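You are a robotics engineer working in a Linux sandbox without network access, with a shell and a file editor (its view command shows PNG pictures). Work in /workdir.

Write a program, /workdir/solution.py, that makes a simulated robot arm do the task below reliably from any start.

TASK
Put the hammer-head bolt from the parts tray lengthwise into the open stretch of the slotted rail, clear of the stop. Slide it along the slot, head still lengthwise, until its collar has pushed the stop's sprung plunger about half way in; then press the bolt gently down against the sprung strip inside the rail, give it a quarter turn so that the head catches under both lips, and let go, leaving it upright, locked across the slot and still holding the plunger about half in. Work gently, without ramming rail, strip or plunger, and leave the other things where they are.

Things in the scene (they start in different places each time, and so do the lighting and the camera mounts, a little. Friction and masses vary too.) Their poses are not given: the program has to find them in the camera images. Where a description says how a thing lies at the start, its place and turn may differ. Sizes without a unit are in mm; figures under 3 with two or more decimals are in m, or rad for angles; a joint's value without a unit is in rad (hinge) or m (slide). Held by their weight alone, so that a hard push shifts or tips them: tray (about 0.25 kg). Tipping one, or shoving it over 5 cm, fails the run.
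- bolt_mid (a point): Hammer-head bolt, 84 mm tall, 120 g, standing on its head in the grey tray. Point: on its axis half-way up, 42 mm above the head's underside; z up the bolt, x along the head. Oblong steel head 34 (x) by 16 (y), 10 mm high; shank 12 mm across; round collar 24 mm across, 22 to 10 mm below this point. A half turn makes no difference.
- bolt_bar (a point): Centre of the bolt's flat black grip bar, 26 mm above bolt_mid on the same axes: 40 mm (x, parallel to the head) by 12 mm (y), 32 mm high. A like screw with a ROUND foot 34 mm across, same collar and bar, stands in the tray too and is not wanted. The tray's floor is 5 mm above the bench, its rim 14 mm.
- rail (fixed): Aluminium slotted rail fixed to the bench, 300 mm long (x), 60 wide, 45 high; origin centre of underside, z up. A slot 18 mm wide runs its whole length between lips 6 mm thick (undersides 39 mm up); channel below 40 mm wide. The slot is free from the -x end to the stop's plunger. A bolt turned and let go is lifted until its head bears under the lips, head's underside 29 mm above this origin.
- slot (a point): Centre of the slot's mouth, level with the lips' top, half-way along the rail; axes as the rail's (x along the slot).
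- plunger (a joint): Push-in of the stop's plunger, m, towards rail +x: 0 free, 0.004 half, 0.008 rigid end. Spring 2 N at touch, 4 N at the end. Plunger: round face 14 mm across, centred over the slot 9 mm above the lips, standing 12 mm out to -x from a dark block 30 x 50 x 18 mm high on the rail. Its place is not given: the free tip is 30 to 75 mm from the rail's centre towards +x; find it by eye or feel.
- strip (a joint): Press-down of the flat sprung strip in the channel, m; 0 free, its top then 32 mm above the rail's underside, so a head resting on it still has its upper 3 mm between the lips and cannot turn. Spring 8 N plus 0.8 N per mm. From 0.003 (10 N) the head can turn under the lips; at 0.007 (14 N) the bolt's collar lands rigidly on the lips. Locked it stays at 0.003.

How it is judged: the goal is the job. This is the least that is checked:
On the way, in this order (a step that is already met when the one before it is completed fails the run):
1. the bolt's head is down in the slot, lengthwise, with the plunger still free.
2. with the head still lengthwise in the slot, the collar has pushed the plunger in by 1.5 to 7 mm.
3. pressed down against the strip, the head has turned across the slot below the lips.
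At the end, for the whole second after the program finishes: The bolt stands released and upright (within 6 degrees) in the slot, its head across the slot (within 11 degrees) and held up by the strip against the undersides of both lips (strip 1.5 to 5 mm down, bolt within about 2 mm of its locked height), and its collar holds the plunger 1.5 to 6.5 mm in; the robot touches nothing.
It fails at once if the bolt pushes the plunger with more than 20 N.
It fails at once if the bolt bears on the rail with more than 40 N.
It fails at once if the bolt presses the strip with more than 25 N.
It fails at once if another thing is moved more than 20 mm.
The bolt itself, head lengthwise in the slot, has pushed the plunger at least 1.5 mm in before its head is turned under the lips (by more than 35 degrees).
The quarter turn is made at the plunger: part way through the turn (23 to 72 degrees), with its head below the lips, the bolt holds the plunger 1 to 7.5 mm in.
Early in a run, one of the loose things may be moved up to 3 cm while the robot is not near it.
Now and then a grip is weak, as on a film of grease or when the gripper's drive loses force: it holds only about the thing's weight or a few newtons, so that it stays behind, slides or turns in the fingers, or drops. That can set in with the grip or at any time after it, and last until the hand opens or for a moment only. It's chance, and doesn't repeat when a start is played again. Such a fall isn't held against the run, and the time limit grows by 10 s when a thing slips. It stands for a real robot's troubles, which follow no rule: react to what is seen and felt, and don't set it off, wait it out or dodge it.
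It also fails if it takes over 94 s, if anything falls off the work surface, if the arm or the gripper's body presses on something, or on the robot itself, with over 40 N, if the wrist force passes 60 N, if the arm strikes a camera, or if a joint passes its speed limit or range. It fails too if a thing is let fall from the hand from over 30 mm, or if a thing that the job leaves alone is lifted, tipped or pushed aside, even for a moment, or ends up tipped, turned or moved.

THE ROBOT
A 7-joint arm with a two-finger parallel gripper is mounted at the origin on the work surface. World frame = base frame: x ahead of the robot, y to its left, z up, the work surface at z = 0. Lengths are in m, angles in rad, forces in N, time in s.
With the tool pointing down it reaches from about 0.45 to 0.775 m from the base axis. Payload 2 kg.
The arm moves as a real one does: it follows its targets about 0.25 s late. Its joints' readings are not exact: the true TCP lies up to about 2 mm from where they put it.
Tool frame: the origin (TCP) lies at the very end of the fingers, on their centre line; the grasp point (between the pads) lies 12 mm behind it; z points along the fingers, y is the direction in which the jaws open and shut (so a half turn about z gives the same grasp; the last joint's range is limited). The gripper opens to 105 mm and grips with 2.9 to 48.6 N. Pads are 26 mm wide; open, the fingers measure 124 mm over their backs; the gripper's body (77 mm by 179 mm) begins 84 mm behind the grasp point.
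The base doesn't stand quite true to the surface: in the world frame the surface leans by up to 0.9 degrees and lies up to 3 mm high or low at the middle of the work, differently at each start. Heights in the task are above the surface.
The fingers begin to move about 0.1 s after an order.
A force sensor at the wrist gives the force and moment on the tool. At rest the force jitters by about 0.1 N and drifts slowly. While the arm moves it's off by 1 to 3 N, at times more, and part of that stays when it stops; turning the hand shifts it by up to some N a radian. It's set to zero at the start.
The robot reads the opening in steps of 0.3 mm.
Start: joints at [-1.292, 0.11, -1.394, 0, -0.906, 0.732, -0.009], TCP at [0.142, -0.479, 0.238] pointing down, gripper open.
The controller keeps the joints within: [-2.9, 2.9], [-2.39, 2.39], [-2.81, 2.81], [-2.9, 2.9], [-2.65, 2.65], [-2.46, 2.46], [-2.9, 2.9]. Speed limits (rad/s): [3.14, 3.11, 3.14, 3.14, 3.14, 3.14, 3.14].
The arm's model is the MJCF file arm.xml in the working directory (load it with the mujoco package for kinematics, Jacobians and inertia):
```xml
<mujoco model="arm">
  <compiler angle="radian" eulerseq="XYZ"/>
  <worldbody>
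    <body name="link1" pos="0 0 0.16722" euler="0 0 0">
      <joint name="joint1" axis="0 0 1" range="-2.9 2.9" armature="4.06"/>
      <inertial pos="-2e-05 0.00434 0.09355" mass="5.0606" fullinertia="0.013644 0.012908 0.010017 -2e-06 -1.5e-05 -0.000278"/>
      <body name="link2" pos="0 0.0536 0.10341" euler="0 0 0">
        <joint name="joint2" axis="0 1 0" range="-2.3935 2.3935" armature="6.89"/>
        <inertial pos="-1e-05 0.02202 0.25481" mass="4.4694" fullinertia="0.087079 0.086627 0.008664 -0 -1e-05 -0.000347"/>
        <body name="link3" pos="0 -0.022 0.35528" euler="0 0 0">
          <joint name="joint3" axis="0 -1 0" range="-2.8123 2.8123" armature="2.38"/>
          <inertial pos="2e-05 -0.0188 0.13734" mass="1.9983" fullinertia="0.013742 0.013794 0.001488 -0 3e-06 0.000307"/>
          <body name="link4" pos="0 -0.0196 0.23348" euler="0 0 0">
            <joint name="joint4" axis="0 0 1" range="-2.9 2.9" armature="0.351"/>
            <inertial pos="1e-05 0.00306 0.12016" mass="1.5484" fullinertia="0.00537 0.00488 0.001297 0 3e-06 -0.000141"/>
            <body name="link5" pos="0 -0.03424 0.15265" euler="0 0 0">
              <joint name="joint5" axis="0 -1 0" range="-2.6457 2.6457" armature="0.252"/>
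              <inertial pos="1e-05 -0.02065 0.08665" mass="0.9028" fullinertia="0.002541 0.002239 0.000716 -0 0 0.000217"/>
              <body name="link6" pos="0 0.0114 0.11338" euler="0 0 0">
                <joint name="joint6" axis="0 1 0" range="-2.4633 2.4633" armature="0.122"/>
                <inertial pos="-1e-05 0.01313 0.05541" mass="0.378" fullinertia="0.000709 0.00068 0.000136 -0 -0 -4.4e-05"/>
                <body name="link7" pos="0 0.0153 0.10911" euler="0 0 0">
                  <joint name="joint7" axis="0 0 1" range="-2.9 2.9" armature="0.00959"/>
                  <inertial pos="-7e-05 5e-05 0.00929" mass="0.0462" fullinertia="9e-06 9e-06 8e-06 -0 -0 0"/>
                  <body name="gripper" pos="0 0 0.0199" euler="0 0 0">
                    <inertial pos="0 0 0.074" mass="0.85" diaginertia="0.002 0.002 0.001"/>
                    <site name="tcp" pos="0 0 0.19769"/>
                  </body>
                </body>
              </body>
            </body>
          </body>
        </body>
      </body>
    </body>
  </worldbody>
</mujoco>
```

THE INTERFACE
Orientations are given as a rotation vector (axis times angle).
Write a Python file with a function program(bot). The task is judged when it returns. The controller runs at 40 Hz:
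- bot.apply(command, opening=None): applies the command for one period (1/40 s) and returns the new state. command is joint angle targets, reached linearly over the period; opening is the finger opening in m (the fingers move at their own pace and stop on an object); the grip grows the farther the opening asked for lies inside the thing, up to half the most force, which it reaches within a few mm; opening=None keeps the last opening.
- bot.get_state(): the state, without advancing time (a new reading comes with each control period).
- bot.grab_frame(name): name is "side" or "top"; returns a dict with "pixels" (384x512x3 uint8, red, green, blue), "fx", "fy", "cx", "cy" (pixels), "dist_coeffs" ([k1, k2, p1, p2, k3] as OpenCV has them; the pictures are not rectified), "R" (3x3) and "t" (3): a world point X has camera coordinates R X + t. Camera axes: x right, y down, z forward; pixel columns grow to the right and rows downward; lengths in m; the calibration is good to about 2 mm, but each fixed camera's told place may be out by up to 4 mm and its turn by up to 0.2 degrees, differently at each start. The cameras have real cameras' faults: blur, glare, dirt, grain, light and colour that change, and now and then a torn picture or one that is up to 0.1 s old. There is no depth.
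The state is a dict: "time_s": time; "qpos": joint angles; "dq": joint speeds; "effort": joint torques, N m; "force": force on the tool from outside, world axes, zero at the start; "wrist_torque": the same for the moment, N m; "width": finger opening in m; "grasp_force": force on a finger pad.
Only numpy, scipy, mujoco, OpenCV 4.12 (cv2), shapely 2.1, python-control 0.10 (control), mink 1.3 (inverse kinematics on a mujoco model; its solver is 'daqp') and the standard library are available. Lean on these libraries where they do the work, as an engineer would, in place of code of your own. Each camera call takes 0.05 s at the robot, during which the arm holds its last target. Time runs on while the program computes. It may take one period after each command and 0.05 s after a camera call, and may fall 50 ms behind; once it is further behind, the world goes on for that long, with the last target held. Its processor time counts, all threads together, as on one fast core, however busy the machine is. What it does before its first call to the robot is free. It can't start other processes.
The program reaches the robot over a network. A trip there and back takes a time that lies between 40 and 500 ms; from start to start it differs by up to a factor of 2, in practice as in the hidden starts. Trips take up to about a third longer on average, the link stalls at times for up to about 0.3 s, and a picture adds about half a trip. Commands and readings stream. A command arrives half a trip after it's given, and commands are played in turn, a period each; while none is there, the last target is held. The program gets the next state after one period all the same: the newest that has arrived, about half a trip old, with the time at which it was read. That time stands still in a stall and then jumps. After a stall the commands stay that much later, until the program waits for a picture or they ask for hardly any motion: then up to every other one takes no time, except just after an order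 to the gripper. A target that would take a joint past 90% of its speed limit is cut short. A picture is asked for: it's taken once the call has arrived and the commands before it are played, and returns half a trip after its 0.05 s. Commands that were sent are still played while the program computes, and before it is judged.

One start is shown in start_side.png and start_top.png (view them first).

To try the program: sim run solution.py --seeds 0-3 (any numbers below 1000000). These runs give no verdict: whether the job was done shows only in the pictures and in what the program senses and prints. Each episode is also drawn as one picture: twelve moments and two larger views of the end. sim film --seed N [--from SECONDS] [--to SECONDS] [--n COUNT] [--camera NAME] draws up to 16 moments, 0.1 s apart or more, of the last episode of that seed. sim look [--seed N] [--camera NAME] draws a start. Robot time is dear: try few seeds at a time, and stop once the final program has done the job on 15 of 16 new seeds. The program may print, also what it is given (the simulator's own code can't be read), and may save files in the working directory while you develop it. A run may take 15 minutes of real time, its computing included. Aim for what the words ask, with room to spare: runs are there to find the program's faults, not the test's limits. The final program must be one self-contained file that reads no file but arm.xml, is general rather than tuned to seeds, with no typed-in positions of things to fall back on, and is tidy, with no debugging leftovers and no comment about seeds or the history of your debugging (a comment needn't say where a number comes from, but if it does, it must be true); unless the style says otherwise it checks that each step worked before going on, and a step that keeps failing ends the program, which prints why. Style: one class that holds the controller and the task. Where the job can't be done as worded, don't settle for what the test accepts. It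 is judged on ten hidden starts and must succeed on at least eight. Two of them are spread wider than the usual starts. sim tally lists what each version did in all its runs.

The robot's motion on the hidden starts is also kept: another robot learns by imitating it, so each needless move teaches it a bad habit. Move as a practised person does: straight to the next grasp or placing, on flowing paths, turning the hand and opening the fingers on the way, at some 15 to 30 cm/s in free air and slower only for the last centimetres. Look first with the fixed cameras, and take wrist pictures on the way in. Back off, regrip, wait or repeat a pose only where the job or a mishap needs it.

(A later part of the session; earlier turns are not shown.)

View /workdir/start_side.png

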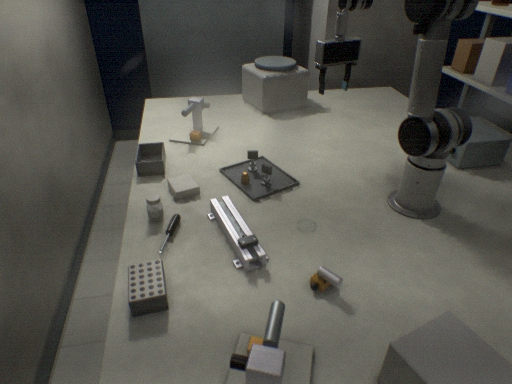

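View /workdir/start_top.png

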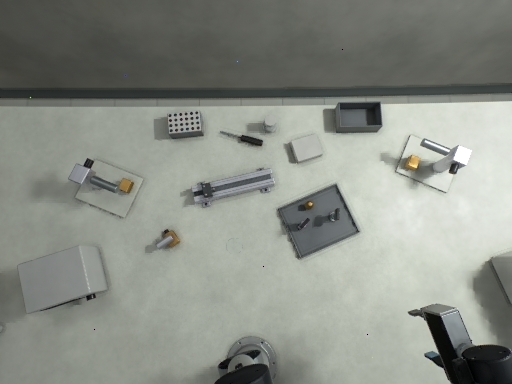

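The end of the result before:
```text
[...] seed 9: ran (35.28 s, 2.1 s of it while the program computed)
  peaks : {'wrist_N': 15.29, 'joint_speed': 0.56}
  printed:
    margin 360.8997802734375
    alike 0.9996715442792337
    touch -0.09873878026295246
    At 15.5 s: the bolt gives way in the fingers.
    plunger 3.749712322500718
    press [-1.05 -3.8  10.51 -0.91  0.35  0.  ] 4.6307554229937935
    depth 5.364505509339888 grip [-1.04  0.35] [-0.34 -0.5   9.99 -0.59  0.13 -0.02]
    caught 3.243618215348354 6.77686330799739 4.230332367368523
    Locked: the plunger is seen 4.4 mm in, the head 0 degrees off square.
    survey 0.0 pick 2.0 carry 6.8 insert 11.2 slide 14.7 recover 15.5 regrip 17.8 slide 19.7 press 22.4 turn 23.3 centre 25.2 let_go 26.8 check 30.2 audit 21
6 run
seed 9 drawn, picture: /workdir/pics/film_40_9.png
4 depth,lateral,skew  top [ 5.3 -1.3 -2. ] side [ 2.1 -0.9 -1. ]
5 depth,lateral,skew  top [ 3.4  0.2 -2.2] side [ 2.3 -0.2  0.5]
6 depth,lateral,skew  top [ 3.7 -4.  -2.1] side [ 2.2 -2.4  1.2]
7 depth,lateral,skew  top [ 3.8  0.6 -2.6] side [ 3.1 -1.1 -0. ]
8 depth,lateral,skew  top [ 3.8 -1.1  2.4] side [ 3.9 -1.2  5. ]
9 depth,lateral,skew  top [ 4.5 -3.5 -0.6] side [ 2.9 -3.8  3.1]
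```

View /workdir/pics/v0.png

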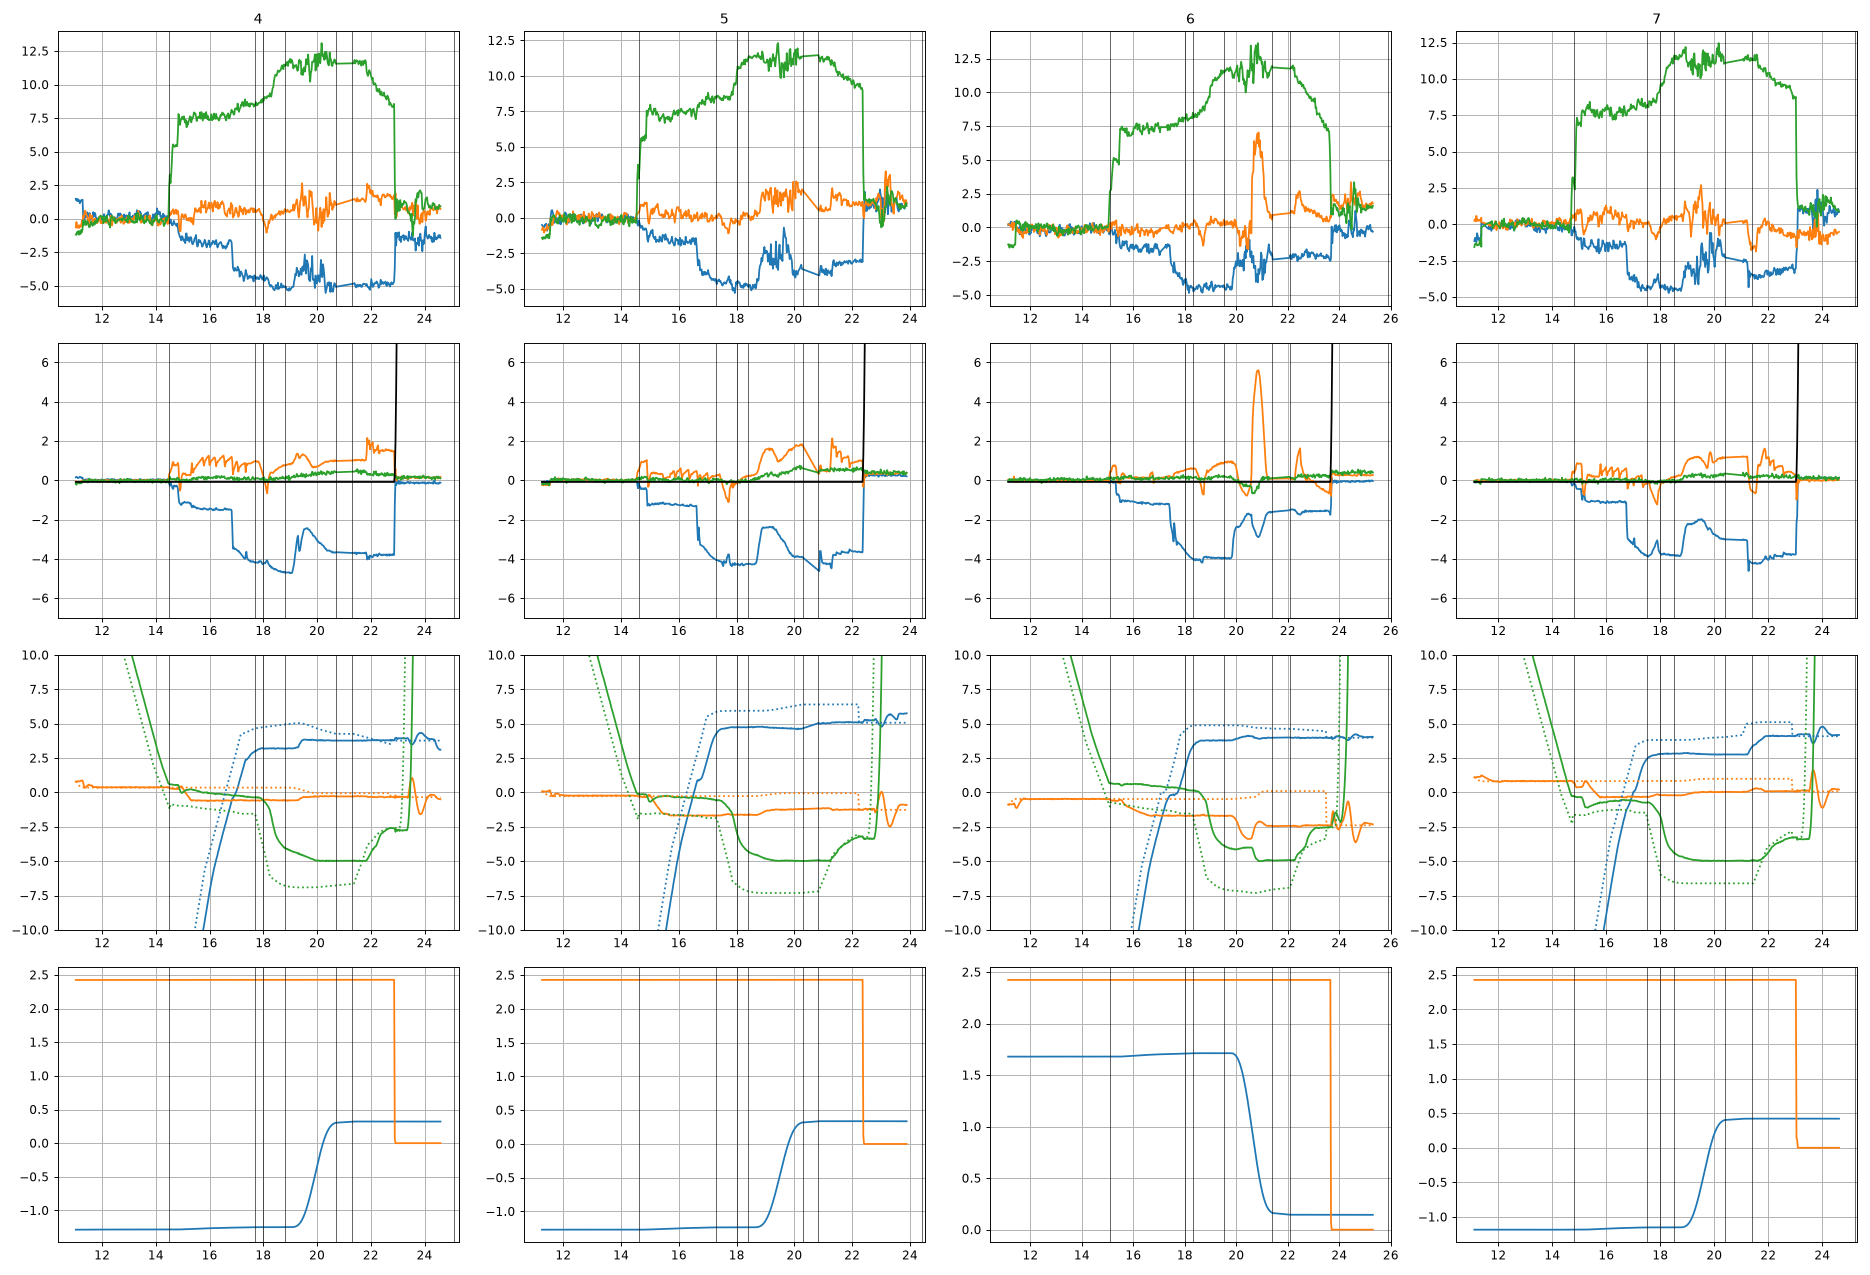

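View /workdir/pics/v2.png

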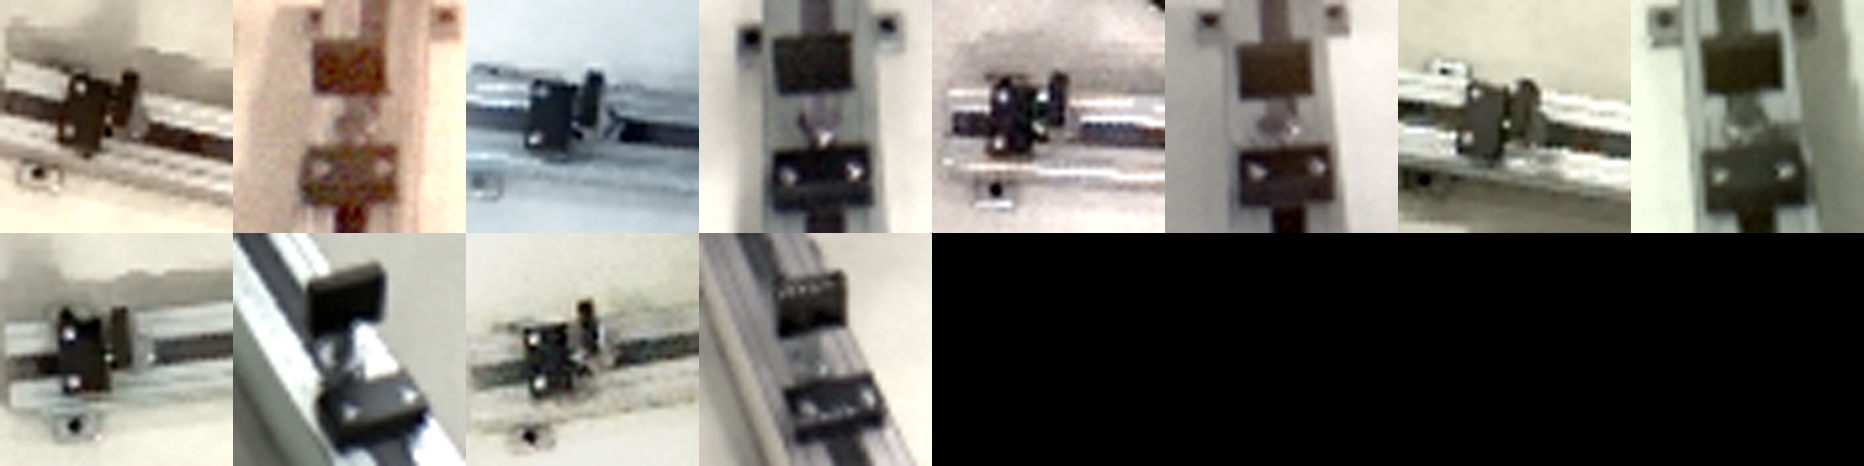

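```bash
cd /workdir; python pl.py 8 9
```

View /workdir/pics/v0.png

View /workdir/pics/v1.png

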